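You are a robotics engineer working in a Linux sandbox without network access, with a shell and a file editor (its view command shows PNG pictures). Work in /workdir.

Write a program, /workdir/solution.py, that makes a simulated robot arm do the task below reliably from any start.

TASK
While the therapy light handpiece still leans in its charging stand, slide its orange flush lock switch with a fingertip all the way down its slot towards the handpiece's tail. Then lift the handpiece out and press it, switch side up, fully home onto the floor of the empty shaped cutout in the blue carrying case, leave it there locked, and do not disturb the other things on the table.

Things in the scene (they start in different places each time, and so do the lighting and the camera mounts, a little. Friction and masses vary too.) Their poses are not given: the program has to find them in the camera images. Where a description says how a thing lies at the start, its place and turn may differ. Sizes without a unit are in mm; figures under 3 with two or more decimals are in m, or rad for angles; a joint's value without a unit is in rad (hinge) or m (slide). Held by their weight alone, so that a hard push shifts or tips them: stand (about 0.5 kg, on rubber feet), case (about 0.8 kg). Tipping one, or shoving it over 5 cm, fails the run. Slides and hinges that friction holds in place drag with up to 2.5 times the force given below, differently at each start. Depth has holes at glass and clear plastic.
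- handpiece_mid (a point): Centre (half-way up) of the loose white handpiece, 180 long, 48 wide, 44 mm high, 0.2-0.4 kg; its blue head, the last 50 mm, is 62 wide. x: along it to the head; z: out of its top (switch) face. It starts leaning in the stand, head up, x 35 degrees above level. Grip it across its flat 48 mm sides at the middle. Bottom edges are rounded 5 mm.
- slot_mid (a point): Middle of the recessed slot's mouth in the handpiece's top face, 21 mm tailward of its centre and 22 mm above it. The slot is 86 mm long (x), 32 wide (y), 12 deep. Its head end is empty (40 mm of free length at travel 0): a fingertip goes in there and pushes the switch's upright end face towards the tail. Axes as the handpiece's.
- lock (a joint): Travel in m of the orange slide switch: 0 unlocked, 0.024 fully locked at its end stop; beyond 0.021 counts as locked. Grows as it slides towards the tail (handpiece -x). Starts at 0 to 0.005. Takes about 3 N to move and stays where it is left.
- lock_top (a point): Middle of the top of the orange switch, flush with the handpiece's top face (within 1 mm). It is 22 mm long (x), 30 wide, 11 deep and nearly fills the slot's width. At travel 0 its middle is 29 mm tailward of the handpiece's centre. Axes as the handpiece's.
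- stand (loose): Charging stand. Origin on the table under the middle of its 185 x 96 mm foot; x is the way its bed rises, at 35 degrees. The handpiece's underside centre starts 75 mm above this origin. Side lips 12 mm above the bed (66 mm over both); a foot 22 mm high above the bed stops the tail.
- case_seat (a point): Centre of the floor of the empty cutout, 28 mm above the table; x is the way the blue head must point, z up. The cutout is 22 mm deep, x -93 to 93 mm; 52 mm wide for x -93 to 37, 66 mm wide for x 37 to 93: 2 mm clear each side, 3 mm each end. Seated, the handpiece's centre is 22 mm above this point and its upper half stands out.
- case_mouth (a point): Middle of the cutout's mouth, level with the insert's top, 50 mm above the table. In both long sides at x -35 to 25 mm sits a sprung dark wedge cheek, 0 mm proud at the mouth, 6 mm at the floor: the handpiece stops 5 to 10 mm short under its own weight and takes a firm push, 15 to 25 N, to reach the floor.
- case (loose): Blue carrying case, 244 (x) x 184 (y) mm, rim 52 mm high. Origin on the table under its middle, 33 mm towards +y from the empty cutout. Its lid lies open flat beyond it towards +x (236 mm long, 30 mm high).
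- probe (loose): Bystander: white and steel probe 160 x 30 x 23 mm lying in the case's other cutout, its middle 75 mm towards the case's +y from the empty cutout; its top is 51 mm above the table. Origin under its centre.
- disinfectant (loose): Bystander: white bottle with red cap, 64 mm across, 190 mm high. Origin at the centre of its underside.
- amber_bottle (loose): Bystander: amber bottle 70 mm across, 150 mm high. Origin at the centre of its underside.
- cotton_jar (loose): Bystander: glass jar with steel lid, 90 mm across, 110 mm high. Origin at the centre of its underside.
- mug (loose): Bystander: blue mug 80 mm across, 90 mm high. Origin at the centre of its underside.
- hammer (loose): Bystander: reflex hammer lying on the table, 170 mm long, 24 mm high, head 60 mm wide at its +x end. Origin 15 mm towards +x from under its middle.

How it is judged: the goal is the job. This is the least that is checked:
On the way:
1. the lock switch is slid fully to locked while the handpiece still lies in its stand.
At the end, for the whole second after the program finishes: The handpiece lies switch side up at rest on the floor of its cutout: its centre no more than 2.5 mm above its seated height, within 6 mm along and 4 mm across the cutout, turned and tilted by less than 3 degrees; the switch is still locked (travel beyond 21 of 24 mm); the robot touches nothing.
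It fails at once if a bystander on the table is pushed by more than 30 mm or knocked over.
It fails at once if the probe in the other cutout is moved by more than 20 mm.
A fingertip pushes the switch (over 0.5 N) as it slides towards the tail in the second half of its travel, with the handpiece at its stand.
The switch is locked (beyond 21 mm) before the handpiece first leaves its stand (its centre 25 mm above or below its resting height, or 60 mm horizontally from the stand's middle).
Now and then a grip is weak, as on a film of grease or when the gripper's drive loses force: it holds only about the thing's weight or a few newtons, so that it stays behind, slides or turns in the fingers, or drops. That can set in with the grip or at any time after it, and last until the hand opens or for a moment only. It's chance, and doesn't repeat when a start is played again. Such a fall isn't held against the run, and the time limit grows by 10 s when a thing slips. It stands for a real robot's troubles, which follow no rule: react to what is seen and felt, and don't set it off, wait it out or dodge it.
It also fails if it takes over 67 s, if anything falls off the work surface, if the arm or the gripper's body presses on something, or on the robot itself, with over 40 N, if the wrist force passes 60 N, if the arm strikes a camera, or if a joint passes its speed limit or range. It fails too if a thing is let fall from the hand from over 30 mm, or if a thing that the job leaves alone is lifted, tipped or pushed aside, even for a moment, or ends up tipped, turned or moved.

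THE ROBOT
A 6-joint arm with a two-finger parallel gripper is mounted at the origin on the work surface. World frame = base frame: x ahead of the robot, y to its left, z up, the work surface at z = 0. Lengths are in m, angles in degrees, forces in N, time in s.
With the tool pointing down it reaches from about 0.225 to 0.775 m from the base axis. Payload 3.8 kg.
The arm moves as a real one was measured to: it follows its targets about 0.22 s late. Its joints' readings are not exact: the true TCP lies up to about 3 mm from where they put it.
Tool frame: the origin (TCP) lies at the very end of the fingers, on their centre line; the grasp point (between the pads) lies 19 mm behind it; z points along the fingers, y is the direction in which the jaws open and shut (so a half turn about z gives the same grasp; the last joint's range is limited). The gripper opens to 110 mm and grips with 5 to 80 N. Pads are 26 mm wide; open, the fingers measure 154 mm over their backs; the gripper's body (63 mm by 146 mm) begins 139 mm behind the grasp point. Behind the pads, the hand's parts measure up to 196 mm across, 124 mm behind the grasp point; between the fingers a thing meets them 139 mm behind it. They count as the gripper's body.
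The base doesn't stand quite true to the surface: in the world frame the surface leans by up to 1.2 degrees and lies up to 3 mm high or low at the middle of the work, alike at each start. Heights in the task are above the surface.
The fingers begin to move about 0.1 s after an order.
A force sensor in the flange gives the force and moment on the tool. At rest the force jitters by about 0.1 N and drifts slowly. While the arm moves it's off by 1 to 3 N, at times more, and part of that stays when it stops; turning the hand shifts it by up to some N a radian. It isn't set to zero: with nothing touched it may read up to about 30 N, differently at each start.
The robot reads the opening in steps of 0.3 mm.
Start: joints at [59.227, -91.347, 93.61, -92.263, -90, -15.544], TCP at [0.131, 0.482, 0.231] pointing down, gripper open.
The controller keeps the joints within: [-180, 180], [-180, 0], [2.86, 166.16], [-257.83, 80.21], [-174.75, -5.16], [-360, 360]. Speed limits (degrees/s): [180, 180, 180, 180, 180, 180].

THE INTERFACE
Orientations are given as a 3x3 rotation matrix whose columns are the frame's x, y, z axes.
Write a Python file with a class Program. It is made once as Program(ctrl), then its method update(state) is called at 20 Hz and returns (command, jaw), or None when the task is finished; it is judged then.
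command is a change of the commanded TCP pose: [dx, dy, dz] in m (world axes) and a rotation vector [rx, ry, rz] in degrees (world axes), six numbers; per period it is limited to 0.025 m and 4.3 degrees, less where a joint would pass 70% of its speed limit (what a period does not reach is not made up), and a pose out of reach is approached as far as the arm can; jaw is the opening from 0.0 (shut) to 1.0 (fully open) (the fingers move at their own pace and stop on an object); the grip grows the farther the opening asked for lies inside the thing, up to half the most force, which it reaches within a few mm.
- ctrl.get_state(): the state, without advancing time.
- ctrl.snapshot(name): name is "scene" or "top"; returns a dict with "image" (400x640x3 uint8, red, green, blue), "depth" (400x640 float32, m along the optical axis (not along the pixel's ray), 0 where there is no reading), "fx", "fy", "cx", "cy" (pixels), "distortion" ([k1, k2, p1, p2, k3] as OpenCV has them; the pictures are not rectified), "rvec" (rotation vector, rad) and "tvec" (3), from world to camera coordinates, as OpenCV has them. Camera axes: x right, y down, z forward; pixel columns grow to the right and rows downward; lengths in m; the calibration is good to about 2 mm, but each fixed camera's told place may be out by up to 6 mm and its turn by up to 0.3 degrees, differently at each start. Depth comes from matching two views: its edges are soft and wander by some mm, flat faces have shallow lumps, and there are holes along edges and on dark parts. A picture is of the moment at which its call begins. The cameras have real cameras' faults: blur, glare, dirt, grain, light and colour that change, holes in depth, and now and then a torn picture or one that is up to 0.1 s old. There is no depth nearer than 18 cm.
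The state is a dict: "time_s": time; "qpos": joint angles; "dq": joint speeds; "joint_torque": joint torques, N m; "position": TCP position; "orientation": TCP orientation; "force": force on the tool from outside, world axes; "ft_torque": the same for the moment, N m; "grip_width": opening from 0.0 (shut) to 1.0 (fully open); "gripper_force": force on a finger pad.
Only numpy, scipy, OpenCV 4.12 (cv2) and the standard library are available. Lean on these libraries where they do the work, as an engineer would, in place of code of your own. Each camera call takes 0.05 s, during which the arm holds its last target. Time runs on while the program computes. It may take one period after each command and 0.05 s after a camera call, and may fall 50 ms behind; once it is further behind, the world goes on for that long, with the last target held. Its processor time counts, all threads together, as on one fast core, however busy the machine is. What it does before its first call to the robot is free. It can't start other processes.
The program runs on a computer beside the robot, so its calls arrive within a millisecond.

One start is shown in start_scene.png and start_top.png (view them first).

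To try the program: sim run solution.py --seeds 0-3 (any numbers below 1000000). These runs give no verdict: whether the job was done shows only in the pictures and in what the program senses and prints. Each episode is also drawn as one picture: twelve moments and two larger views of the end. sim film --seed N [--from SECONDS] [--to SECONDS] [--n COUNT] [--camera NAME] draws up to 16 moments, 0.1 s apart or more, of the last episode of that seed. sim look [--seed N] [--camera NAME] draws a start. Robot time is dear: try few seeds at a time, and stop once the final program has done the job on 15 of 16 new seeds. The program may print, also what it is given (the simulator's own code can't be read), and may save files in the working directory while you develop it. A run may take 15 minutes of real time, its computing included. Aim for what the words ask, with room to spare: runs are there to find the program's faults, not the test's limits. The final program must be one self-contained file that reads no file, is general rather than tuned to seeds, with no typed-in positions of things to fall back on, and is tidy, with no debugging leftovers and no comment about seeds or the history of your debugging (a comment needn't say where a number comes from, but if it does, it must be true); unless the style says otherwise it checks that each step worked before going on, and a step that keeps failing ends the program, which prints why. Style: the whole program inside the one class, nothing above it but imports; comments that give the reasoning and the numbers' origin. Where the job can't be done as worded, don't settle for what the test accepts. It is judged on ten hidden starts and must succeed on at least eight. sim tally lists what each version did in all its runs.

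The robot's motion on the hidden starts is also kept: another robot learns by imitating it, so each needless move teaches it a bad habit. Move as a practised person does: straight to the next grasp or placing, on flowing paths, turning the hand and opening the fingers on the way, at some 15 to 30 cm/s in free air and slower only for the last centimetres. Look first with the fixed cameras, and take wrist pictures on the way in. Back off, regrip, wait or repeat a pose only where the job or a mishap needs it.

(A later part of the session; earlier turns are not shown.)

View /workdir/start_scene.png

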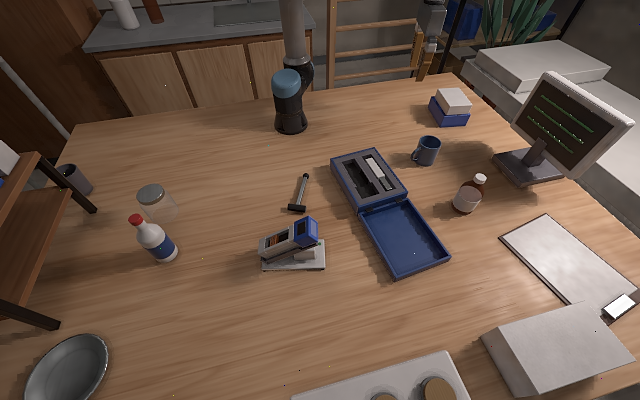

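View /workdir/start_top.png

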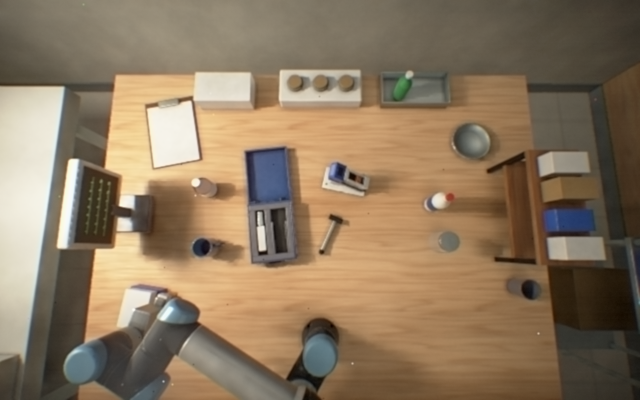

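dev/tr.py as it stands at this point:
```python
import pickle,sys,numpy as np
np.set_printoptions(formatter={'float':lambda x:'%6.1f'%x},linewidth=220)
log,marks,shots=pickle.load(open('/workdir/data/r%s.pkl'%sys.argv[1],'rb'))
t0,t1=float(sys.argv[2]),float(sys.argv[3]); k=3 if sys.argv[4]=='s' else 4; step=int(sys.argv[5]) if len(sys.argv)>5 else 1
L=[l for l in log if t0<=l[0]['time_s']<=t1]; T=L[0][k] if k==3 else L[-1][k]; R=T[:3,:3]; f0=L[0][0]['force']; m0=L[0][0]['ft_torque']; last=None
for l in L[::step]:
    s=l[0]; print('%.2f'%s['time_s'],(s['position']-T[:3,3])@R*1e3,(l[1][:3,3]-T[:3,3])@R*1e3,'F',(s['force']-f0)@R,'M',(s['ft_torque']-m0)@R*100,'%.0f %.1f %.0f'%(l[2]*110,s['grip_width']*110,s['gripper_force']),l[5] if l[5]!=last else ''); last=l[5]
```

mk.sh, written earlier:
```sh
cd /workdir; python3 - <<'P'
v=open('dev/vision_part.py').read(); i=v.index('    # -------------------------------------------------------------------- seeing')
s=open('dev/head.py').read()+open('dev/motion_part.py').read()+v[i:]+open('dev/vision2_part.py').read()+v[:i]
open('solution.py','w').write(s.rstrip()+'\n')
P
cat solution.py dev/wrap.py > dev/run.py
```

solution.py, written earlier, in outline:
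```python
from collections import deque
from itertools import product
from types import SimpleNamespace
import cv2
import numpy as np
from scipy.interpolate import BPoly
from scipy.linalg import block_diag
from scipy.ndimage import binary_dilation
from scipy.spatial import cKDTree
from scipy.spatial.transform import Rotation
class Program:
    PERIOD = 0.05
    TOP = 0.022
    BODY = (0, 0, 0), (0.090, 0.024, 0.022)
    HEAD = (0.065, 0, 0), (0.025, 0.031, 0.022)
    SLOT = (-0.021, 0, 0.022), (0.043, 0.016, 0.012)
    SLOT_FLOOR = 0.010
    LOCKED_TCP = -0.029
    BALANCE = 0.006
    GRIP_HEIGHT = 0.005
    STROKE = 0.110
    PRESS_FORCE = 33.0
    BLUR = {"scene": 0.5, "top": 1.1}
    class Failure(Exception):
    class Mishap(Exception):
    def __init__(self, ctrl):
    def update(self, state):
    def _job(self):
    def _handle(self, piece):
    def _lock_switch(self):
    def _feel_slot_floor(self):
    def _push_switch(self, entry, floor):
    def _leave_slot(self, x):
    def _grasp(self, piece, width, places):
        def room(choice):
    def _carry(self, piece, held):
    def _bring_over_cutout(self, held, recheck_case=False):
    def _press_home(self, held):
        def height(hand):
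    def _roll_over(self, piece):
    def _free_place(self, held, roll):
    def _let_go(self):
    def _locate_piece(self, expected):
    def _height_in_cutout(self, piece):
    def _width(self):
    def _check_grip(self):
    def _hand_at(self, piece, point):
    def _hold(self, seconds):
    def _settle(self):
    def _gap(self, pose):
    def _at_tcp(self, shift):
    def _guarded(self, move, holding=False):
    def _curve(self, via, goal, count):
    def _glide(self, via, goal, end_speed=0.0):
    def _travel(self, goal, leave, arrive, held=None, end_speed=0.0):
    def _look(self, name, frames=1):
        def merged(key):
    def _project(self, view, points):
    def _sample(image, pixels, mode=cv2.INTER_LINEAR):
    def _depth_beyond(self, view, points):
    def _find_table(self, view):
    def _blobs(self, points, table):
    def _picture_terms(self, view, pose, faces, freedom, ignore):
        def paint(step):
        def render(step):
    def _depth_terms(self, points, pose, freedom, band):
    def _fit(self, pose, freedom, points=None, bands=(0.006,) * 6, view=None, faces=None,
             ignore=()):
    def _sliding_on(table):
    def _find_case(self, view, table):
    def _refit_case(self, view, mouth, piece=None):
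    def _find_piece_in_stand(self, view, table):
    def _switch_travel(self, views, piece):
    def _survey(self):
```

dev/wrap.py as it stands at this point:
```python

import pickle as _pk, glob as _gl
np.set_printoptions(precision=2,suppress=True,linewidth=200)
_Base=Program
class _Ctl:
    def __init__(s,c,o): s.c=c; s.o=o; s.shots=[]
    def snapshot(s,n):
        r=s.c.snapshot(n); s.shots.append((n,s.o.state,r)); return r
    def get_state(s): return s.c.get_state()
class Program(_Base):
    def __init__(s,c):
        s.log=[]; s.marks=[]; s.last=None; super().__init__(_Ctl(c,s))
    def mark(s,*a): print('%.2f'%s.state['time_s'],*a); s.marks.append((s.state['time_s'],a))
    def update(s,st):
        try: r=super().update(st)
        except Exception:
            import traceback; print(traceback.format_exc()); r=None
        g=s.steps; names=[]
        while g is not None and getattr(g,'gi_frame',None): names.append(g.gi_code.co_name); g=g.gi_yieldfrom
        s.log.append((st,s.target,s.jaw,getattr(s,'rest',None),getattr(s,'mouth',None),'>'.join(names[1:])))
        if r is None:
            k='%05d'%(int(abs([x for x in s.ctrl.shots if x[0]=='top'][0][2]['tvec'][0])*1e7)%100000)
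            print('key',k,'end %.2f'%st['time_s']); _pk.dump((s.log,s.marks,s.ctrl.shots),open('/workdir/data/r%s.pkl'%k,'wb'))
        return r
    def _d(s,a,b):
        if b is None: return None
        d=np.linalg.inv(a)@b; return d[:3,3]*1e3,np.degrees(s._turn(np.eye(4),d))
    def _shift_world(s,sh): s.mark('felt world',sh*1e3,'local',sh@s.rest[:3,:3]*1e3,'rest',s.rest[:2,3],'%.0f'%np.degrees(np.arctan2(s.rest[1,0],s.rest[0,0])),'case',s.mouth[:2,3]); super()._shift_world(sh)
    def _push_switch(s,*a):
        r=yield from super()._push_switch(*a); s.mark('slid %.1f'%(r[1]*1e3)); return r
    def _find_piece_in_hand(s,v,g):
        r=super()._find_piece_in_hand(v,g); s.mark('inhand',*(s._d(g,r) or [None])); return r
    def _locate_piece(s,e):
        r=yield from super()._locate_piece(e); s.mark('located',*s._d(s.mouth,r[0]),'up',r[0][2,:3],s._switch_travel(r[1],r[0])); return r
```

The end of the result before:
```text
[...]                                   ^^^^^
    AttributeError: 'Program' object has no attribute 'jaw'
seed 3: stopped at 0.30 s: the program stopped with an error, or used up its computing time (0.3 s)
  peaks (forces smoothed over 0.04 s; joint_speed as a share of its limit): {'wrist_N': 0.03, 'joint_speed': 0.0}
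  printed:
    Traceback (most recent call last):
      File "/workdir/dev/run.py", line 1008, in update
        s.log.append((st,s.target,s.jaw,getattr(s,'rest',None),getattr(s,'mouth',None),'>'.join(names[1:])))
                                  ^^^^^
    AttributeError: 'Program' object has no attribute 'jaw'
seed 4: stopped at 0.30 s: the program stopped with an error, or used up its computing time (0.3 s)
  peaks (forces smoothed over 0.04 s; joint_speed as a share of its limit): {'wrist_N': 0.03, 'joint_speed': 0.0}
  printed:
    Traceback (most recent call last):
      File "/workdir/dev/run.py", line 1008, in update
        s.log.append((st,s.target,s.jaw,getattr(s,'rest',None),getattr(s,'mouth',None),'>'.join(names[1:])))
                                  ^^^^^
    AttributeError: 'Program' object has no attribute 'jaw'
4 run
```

```bash
cd /workdir; sed -i 's/s.target,s.jaw,/s.target,s.opening\/.11,/' dev/wrap.py; sh dev/mk.sh; sim run dev/run.py --seeds 1 | tee /tmp/o; grep -q Traceback /tmp/o || sim run dev/run.py --seeds 2-5
```

```text
seed 1: stopped at 3.74 s: the force at the wrist passed 60 N (3.74 s, 0.15 s of it while the program computed)
  peaks (forces smoothed over 0.04 s; joint_speed as a share of its limit): {'wrist_N': 63.76, 'joint_speed': 0.47}
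seed 1 drawn, picture: /workdir/pics/film_13_1.png
1 run
seed 2: ran (15.48 s, 0.13 s of it while the program computed)
  peaks (forces smoothed over 0.04 s; joint_speed as a share of its limit): {'wrist_N': 32.45, 'joint_speed': 0.36}
  printed:
    5.98 slid 21.7
    5.98 felt world [-1.94 -5.78 -0.31] local [-5.11 -0.    3.34] rest [0.59 0.13] 72 case [ 0.51 -0.3 ]
    10.58 inhand [ 1.49 -2.7  -3.32] [ 0. -0. -0.]
    14.03 located [2.1  1.65 0.94] [-0.69  0.78 -0.04] up [0.01 0.   1.  ] None
    Done: the handpiece is seated and locked.
    key 61911 end 14.03
seed 3: stopped at 3.73 s: the force at the wrist passed 60 N (3.73 s, 0.14 s of it while the program computed)
  peaks (forces smoothed over 0.04 s; joint_speed as a share of its limit): {'wrist_N': 61.23, 'joint_speed': 0.45}
seed 4: ran (14.77 s, 0.17 s of it while the program computed)
  peaks (forces smoothed over 0.04 s; joint_speed as a share of its limit): {'wrist_N': 30.64, 'joint_speed': 0.35}
  printed:
    5.72 slid 21.6
    5.72 felt world [-0.72 -1.07  2.07] local [0.18 0.   2.43] rest [0.59 0.15] 58 case [ 0.5  -0.12]
    9.97 inhand [-2.68 -0.22 -1.77] [-0.  0. -0.]
    13.32 located [1.04 0.46 0.03] [-3.09 -0.03 -0.23] up [ 0.02 -0.04  1.  ] 0.025500000000000005
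    Done: the handpiece is seated and locked.
    key 53591 end 13.32
seed 5: ran (18.79 s, 0.19 s of it while the program computed)
  peaks (forces smoothed over 0.04 s; joint_speed as a share of its limit): {'wrist_N': 34.53, 'joint_speed': 0.65}
  printed:
    6.48 slid 20.1
    6.48 felt world [-0.57 -1.58  1.05] local [-0.75 -0.    1.84] rest [ 0.52 -0.21] 71 case [0.53 0.14]
    Mishap: the handpiece slipped out of the fingers.
    9.43 located [  63.61 -341.83   44.34] [ 25.55 -27.38  79.83] up [0.58 0.   0.82] 0.017000000000000005
    14.04 inhand [-1.01 -0.21 -2.41] [ 0. -0.  0.]
    17.34 located [ 0.27 -0.39 -1.1 ] [-1.86 -0.1   0.25] up [ 0.02 -0.02  1.  ] 0.023500000000000004
    Done: the handpiece is seated and locked.
    key 23013 end 17.34
seed 2 drawn, picture: /workdir/pics/film_17_2.png
seed 3 drawn, picture: /workdir/pics/film_17_3.png
seed 4 drawn, picture: /workdir/pics/film_17_4.png
seed 5 drawn, picture: /workdir/pics/film_17_5.png
4 run
```

```bash
cd /workdir; sim film --seed 1 --from 2.9 --to 3.74 --n 9 --camera top; python3 dev/tr.py 23013 3.2 4.6 s;  python3 dev/tr.py 23013 8 11.5 s 2
```

View /workdir/pics/film_13_1.png

```text
picture: /workdir/pics/part_0_1.png
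3.23 [  85.7   96.6   32.9] [  38.8   44.2   49.3] F [   0.0    0.0    0.0] M [   0.0    0.0    0.0] 0 0.3 0 _lock_switch>_travel>_glide
3.28 [  76.5   86.0   36.7] [  31.7   35.9   51.2] F [  -0.2    1.0    0.5] M [  -1.4    2.6   -1.2] 0 0.3 0 
3.33 [  67.6   75.8   40.2] [  25.1   28.1   52.5] F [  -0.6    0.9    0.8] M [  -1.1    4.4   -0.6] 0 0.3 0 
3.38 [  59.0   65.9   43.3] [  19.0   21.0   53.2] F [  -0.3    0.6   -0.0] M [  -1.9    5.5   -1.3] 0 0.3 0 
3.43 [  50.8   56.6   46.1] [  13.4   14.5   52.9] F [  -1.6    1.2   -0.0] M [  -2.9    6.6   -2.5] 0 0.3 0 
3.48 [  43.0   47.7   48.3] [   8.5    8.8   51.5] F [  -1.5    1.8    0.2] M [  -3.8    6.8   -2.6] 0 0.3 0 
3.53 [  35.7   39.4   50.1] [   4.6    4.3   48.4] F [  -1.4    0.7   -0.4] M [  -2.3    8.7   -1.4] 0 0.3 0 
3.58 [  28.9   31.6   51.2] [   2.3    1.6   43.7] F [  -1.6    0.5   -0.2] M [  -5.1    9.5   -3.9] 0 0.3 0 
3.63 [  22.6   24.5   51.5] [   1.4    0.5   38.8] F [  -1.5    1.1   -0.6] M [  -3.0   10.4   -3.0] 0 0.3 0 
3.68 [  17.1   18.2   50.7] [   1.1    0.1   34.6] F [  -0.9    0.1   -0.2] M [  -8.4   11.6   -2.9] 0 0.3 0 
3.73 [  12.4   13.0   48.9] [   1.0    0.0   31.2] F [  -1.6   -0.2   -0.9] M [  -8.1   18.3   -4.0] 0 0.3 0 
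3.78 [   8.8    9.0   46.1] [   1.0    0.0   28.7] F [  -1.8   -0.1   -0.2] M [ -10.4   15.6   -3.5] 0 0.3 0 
3.83 [   6.2    6.0   42.7] [   1.0    0.0   27.0] F [  -2.1   -0.2   -0.6] M [  -9.3   13.3   -4.1] 0 0.3 0 
3.88 [   4.4    4.0   39.3] [   1.0    0.0   25.5] F [  -1.3    0.2   -0.6] M [  -4.3    8.7   -3.0] 0 0.3 0 _lock_switch>_feel_slot_floor
3.93 [   3.2    2.6   36.1] [   1.0    0.0   24.0] F [  -1.6    0.4   -0.0] M [  -4.9    8.8   -4.3] 0 0.3 0 
3.98 [   2.4    1.7   33.2] [   1.0    0.0   22.5] F [  -0.8    0.0   -0.4] M [  -4.8    6.9   -4.4] 0 0.3 0 
4.03 [   1.9    1.1   30.7] [   1.0    0.0   21.0] F [  -1.0   -0.1   -0.1] M [  -3.8    4.1   -5.1] 0 0.3 0 
4.08 [   1.6    0.7   28.6] [   1.0    0.0   19.5] F [  -1.0    0.1   -0.5] M [  -2.2    4.3   -4.2] 0 0.3 0 
4.13 [   1.4    0.5   26.7] [   1.0    0.0   18.0] F [  -1.1    1.0   -0.7] M [  -1.5    4.8   -4.9] 0 0.3 0 
4.18 [   1.2    0.3   24.9] [   1.0    0.0   16.5] F [  -0.9    0.4   -0.3] M [   0.5    4.7   -5.1] 0 0.3 0 
4.23 [   1.1    0.1   23.3] [   1.0    0.0   15.0] F [  -1.0    0.6   -0.0] M [   0.0    5.7   -5.2] 0 0.3 0 
4.28 [   1.1    0.1   21.6] [   1.0    0.0   13.5] F [  -0.9    0.5   -0.2] M [   0.7    6.2   -5.6] 0 0.3 0 
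4.33 [   1.1    0.1   20.0] [   1.0    0.0   13.0] F [  -0.6    0.6   -0.1] M [  -0.2    3.8   -4.5] 0 0.3 0 
4.38 [   1.0    0.0   18.5] [   1.0    0.0   12.5] F [  -0.8    0.3    0.2] M [  -1.1    3.7   -4.4] 0 0.3 0 
4.43 [   1.0    0.0   17.0] [   1.0    0.0   12.0] F [  -0.6    0.1   -0.3] M [  -3.3    2.4   -5.2] 0 0.3 0 
4.48 [   1.0    0.0   15.7] [   1.0    0.0   11.5] F [  -0.7    0.7   -0.6] M [   0.3    1.9   -2.7] 0 0.3 0 
4.53 [   1.0    0.0   14.7] [   1.0    0.0   11.0] F [  -1.1    0.8   -0.1] M [  -2.5    4.0   -4.8] 0 0.3 0 
4.58 [   1.0    0.0   13.8] [   1.0    0.0   10.5] F [  -1.1    0.3   -0.1] M [  -1.5    3.9   -6.7] 0 0.3 0 
8.03 [   6.0    0.0    6.1] [   6.0    0.0    5.0] F [   0.0    0.0    0.0] M [   0.0    0.0    0.0] 52 64.6 0 _handle>_grasp
8.13 [   6.0    0.0    5.5] [   6.0    0.0    5.0] F [   0.2    0.2    0.1] M [   2.0    0.5    0.5] 48 55.7 0 
8.23 [   6.0    0.0    5.2] [   6.0    0.0    5.0] F [  -0.1    0.0    0.2] M [   2.3    0.4    0.6] 44 51.1 0 
8.33 [   6.0    0.1    5.1] [   6.0    0.0    5.0] F [   0.6    0.9    1.1] M [  32.0  -14.0   -0.6] 30 47.1 6 _handle>_grasp>_hold
8.43 [   6.0    0.1    5.0] [   6.0    0.0    5.0] F [   0.8    1.3    1.8] M [  47.8  -18.9    0.5] 30 45.5 40 
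8.53 [   6.0    0.1    5.0] [   7.0   -0.0    7.8] F [   0.2    0.9    0.8] M [  26.7   -8.9    0.0] 30 45.8 17 _handle>_bring_over_cutout>_carry>_guarded
8.63 [   6.1    0.1    5.3] [  10.5    0.0   15.7] F [  -0.4    0.2   -1.0] M [  11.0   13.1    0.1] 30 46.8 10 
8.73 [   7.0    0.1    7.5] [  18.2    0.4   28.0] F [  -0.8   -0.5   -1.7] M [   0.9   17.0   -0.7] 30 46.8 10 
8.83 [   9.7    0.2   13.2] [  32.5    1.9   42.4] F [  -0.7   -0.6   -1.5] M [  -3.5   24.5   -0.7] 30 46.1 10 
8.93 [  15.7    0.4   22.7] [  55.3    5.8   54.3] F [  -0.9   -0.5    0.2] M [  -2.0   23.1   -1.2] 30 39.7 0 
9.03 [  27.1    1.4   34.7] [  55.3    5.8   54.3] F [  -1.8   -0.3   -0.4] M [  -1.3   23.9   -1.7] 30 31.1 0 _let_go>_settle
9.13 [  40.9    3.1   45.1] [  55.3    5.8   54.3] F [   1.7    0.4    0.6] M [   5.3  -19.9   -3.3] 30 30.1 0 
9.23 [  49.0    4.5   50.4] [  55.3    5.8   54.3] F [   0.4    0.3    0.3] M [   6.8   -9.8   -4.9] 30 30.1 0 
9.33 [  52.7    5.2   52.7] [  55.3    5.8   54.3] F [   0.6   -0.3    0.1] M [   4.5   -5.0   -4.2] 30 30.1 0 
9.43 [  54.2    5.6   53.6] [  54.6    5.7   54.6] F [  -0.1    0.1   -0.4] M [   4.3   -1.2   -4.2] 72 30.1 0 _handle>_grasp>_guarded
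9.89 [  55.2    5.8   54.3] [  49.2    4.7   56.9] F [   0.2   -0.0   -0.2] M [   4.4   -0.7   -5.8] 72 30.1 0 
9.99 [  54.2    5.7   54.7] [  38.2    2.7   61.0] F [   0.4   -0.3   -0.5] M [   4.8   -6.5   -3.6] 72 56.0 0 
10.09 [  50.4    4.9   56.4] [  21.0   -0.3   63.0] F [   1.4    0.2   -0.5] M [   6.7  -14.3   -3.3] 72 70.1 0 
10.19 [  42.0    3.3   59.2] [   9.9   -1.9   48.9] F [   1.7    0.1   -0.1] M [   8.6  -19.5   -1.3] 72 71.7 0 
10.29 [  29.4    0.8   59.5] [   8.0   -1.9   33.4] F [  -0.4    0.5    0.9] M [   1.7    1.6   -1.7] 72 72.0 0 
10.39 [  18.7   -0.8   52.3] [   7.6   -1.7   21.3] F [  -0.4   -0.2    1.0] M [  -3.0    8.7    1.8] 72 72.0 0 
10.49 [  12.5   -1.5   40.9] [   7.4   -1.5   12.6] F [  -0.1    0.1   -0.1] M [  -3.1    7.2    4.1] 72 72.0 0 
10.59 [   9.6   -1.7   29.4] [   7.4   -1.4    7.4] F [  -0.3   -0.2    0.1] M [  -7.0    6.8    3.6] 72 72.0 0 
10.69 [   8.3   -1.6   19.6] [   7.4   -1.3    5.6] F [  -0.2    0.1   -0.4] M [  -7.5    2.2    4.6] 72 72.0 0 
10.79 [   7.8   -1.5   12.7] [   7.4   -1.3    5.6] F [   0.1   -0.4   -0.4] M [  -4.4    0.8    4.5] 72 72.0 0 _handle>_grasp>_hold
10.89 [   7.5   -1.4    8.8] [   7.4   -1.3    5.6] F [  -0.4   -0.2    0.2] M [  -7.1    1.0    3.8] 56 72.0 0 _handle>_grasp
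10.99 [   7.4   -1.4    7.0] [   7.4   -1.3    5.6] F [  -0.1   -0.4    0.3] M [  -5.3    0.9    3.7] 52 64.6 0 
11.09 [   7.4   -1.3    6.2] [   7.4   -1.3    5.6] F [  -0.1   -0.3    0.2] M [  -6.1    1.7    4.8] 48 55.7 0 
11.19 [   7.4   -1.3    5.9] [   7.4   -1.3    5.6] F [   0.1    0.3    0.7] M [  25.9    0.3    3.6] 44 51.1 1 
11.29 [   7.4   -1.3    5.7] [   7.4   -1.3    5.6] F [   0.8    0.8    1.7] M [  31.6  -18.4    1.3] 30 47.1 6 _handle>_grasp>_hold
11.39 [   7.4   -1.3    5.7] [   7.4   -1.3    5.6] F [   0.7    0.8    1.9] M [  39.3  -19.4    1.5] 30 44.6 40 
11.49 [   7.4   -1.3    5.7] [   8.3   -1.4    8.4] F [   0.7    1.0    1.9] M [  40.6  -20.3    1.4] 30 44.6 40 _handle>_bring_over_cutout>_carry>_guarded
```

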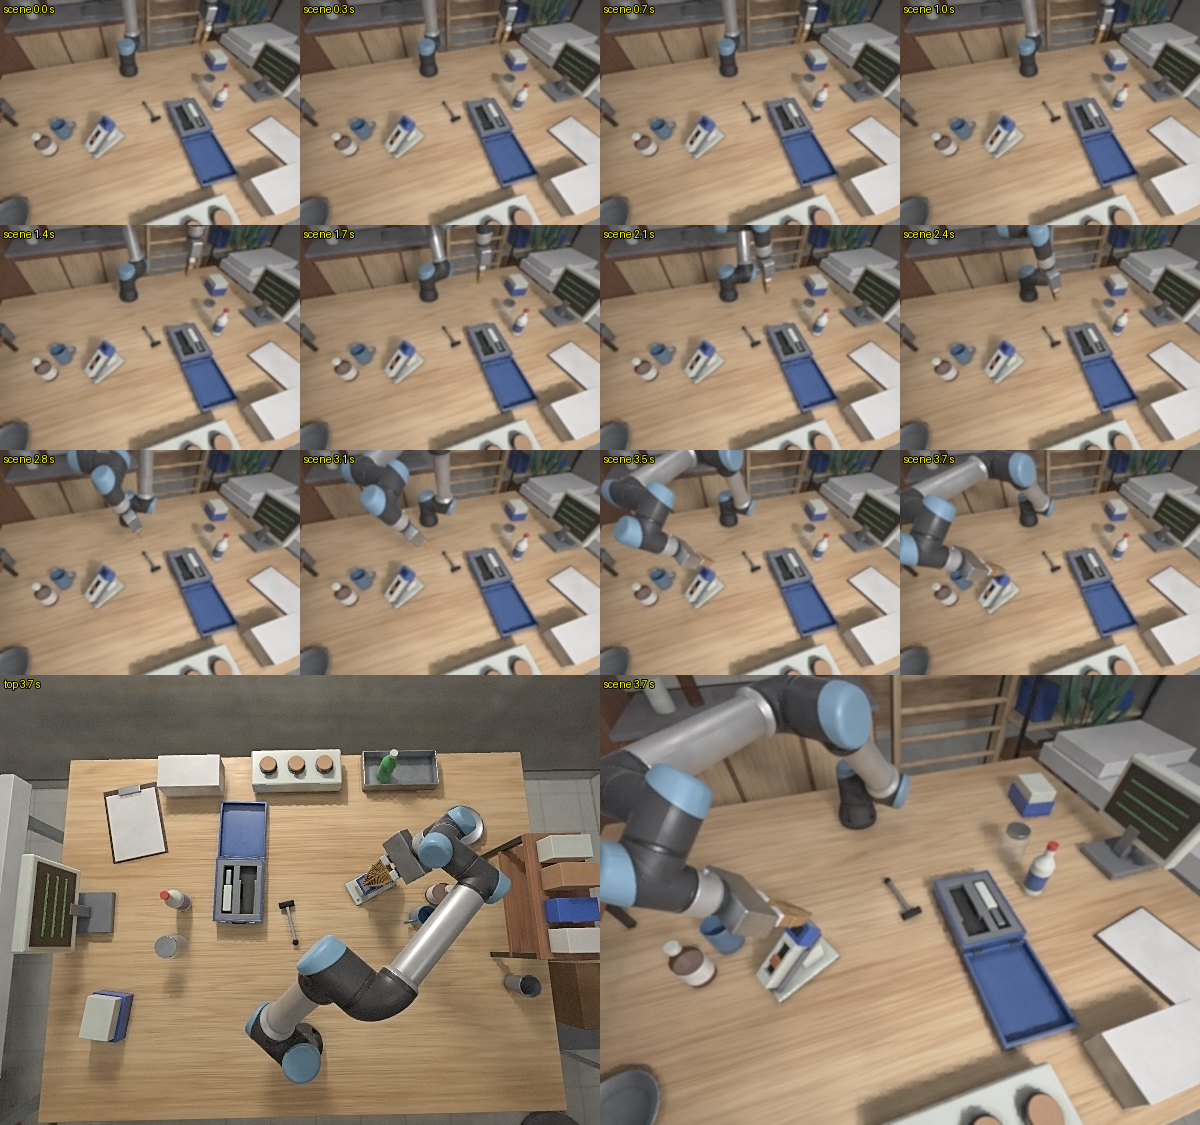

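```bash
cd /workdir; cat > dev/kin.py <<'E'
import pickle,numpy as np
from scipy.optimize import least_squares
from scipy.spatial.transform import Rotation as Ro
np.set_printoptions(precision=4,suppress=True,linewidth=200)
S=[l[0] for k in ('23013','61911') for l in pickle.load(open(f'data/r{k}.pkl','rb'))[0]][::8]+[l[0] for l in pickle.load(open('data/hand.pkl','rb'))[0]][::8]
def fk(q,p):
    T=np.diag([-1,-1,1,1.])
    for t,d,a,al in zip(np.radians(q),[p[0],0,0,p[3],p[4],p[5]],[0,-p[1],-p[2],0,0,0],[np.pi/2,0,0,np.pi/2,-np.pi/2,0]):
        c,s,C,Sn=np.cos(t),np.sin(t),np.cos(al),np.sin(al); T=T@[[c,-s*C,s*Sn,a*c],[s,c*C,-c*Sn,a*s],[0,Sn,C,d],[0,0,0,1]]
    return T
r=least_squares(lambda p:np.concatenate([fk(s['qpos'],p)[:3,3]-s['position'] for s in S]),[.1625,.425,.392,.133,.1,.35]); p=r.x; print(p,abs(r.fun).max())
for x,y,yaw in ((.58,-.265,120),(.6,-.28,125),(.63,-.28,125),(.65,-.3,130),(.65,.28,130)):
  for tilt,h in ((35,.03),(35,.07),(25,.03)):
    a=np.radians(yaw); n=lambda t:np.r_[-np.sin(t)*np.cos(a),-np.sin(t)*np.sin(a),np.cos(t)]; P=np.r_[x,y,.093]+h*n(.61); N=n(np.radians(tilt))
    r=least_squares(lambda q:np.r_[fk(np.r_[q,0],p)[:3,3]-P,fk(np.r_[q,0],p)[:3,2]+N],[-30,-60,70,-90,-90]); w=P+p[5]*N
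    print(x,y,yaw,tilt,h,r.x.round(),abs(r.fun).max().round(4),np.linalg.norm(w-[0,0,p[0]]).round(3))
E
python3 dev/kin.py
cat > dev/rep.py <<'E'
import pickle,sys,numpy as np,cv2
sys.path.insert(0,'/workdir')
from solution import Program
np.set_printoptions(precision=2,suppress=True,linewidth=200)
class C:
    def snapshot(s,n):
        m,st,r=s.q.pop(0); assert m==n; return r
def setst(P,st): P.state=st; P.tcp=P.target=np.vstack([np.c_[st['orientation'],st['position']],[0,0,0,1]])
def load(k):
    log,marks,shots=pickle.load(open(f'/workdir/data/r{k}.pkl','rb')); c=C(); P=Program(c); c.q=shots[:6]; setst(P,shots[0][1]); P._survey()
    for t,m in marks:
        if m[0]=='felt world': P._shift_world(m[1]/1e3)
    return P,log,shots
def look(P,sh): P.ctrl.q=list(sh); setst(P,sh[0][1]); return P._look(sh[0][0],len(sh))
def crop(P,v,T,z=6,r=45):
    u=P._project(v,T[None,:3,3])[0].round().astype(int); im=cv2.resize(cv2.getRectSubPix(v.image.astype('u1'),(2*r+1,2*r+1),tuple(map(float,u))),None,fx=z,fy=z,interpolation=2)
    for q in P._project(v,P._to_world(T,P._piece_faces(24,0)[-6:].reshape(-1,3))): cv2.circle(im,tuple(map(int,((q-u+r+.5)*z))),2,(0,255,0),-1)
    return im[...,::-1]
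if __name__=='__main__':
  from scipy.linalg import block_diag
  ims=[]
  for k in sys.argv[1:]:
    P,log,sh=load(k); v=look(P,sh[-3:]); pts=P._points_near([v],P.mouth,.007)
    for fr in (np.eye(6),block_diag(np.eye(3),P.mouth[:3,1:2])):
        T=P._refit_piece(v,pts,P.mouth,fr,0); d=np.linalg.inv(P.mouth)@T; print(k,d[:3,3]*1e3,np.degrees(P._turn(np.eye(4),d)),P._switch_travel([v],T))
    x,y,z=P._to_local(P.mouth,v.points[v.solid]).T
    top=(abs(y)<.016)&((abs(x-.055)<.026)|(abs(x+.076)<.006))&(abs(z-.025)<.015); ins=(abs(z)<.006)&(abs(x)<.113)&(y>-.05)&(y<.115)&((abs(x)>.098)|(y>.098)|(abs(abs(y)-.044)<.007))
    print('   depth',top.sum(),np.median(z[top])*1e3-22,np.median(z[ins])*1e3)
    ims.append(crop(P,v,T))
  cv2.imwrite('/workdir/dev/a.png',np.hstack(ims))
E
python3 dev/rep.py 61911 53591 23013
```

View /workdir/dev/a.png

```text
[0.163  0.425  0.392  0.134  0.1    0.3413] 1.2711165453538342e-11
0.58 -0.265 120 35 0.03 [-43. -38.  34. -52. -80.] 0.0 0.853
0.58 -0.265 120 35 0.07 [-43. -28.  10. -38. -80.] 0.0 0.882
0.58 -0.265 120 25 0.03 [-41. -49.  51. -68. -82.] 0.0 0.819
0.6 -0.28 125 35 0.03 [-41. -26.  11. -40. -82.] 0.0 0.885
0.6 -0.28 125 35 0.07 [-42. -23.  -0. -34. -82.] 0.0203 0.914
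0.6 -0.28 125 25 0.03 [-40. -43.  40. -63. -84.] 0.0 0.848
0.63 -0.28 125 35 0.03 [-40. -20.   0. -36. -81.] 0.0149 0.909
0.63 -0.28 125 35 0.07 [-41. -22.   0. -35. -82.] 0.0374 0.939
0.63 -0.28 125 25 0.03 [-39. -37.  29. -58. -83.] 0.0 0.873
0.65 -0.3 130 35 0.03 [-39. -20.  -0. -37. -84.] 0.0397 0.943
0.65 -0.3 130 35 0.07 [-40. -21.  -0. -35. -84.] 0.0624 0.972
0.65 -0.3 130 25 0.03 [-38. -22.   0. -44. -85.] 0.0037 0.904
0.65 0.28 130 35 0.03 [ -1. -45.  48. -69. -64.] 0.0 0.829
0.65 0.28 130 35 0.07 [ -2. -42.  39. -61. -65.] 0.0 0.851
0.65 0.28 130 25 0.03 [  2. -50.  55. -79. -71.] 0.0 0.814
61911 [2.1  1.65 0.94] [-0.69  0.78 -0.04] None
61911 [ 2.07  1.4  -0.02] [-0.    0.22 -0.  ] None
   depth 163 0.19698327234311463 -0.18654129057090904
53591 [1.04 0.46 0.03] [-3.09 -0.03 -0.23] 0.025500000000000005
53591 [0.96 1.6  0.16] [-0.    0.22  0.  ] 0.025500000000000005
   depth 188 0.23391621100003235 -0.8664354348694137
23013 [ 0.14 -0.42 -1.07] [-2.11 -0.06  0.24] 0.023500000000000004
23013 [ 0.84  0.04 -0.57] [-0.   -0.42  0.  ] 0.024000000000000004
   depth 148 -0.3133369499672831 -0.6425846015136648
```

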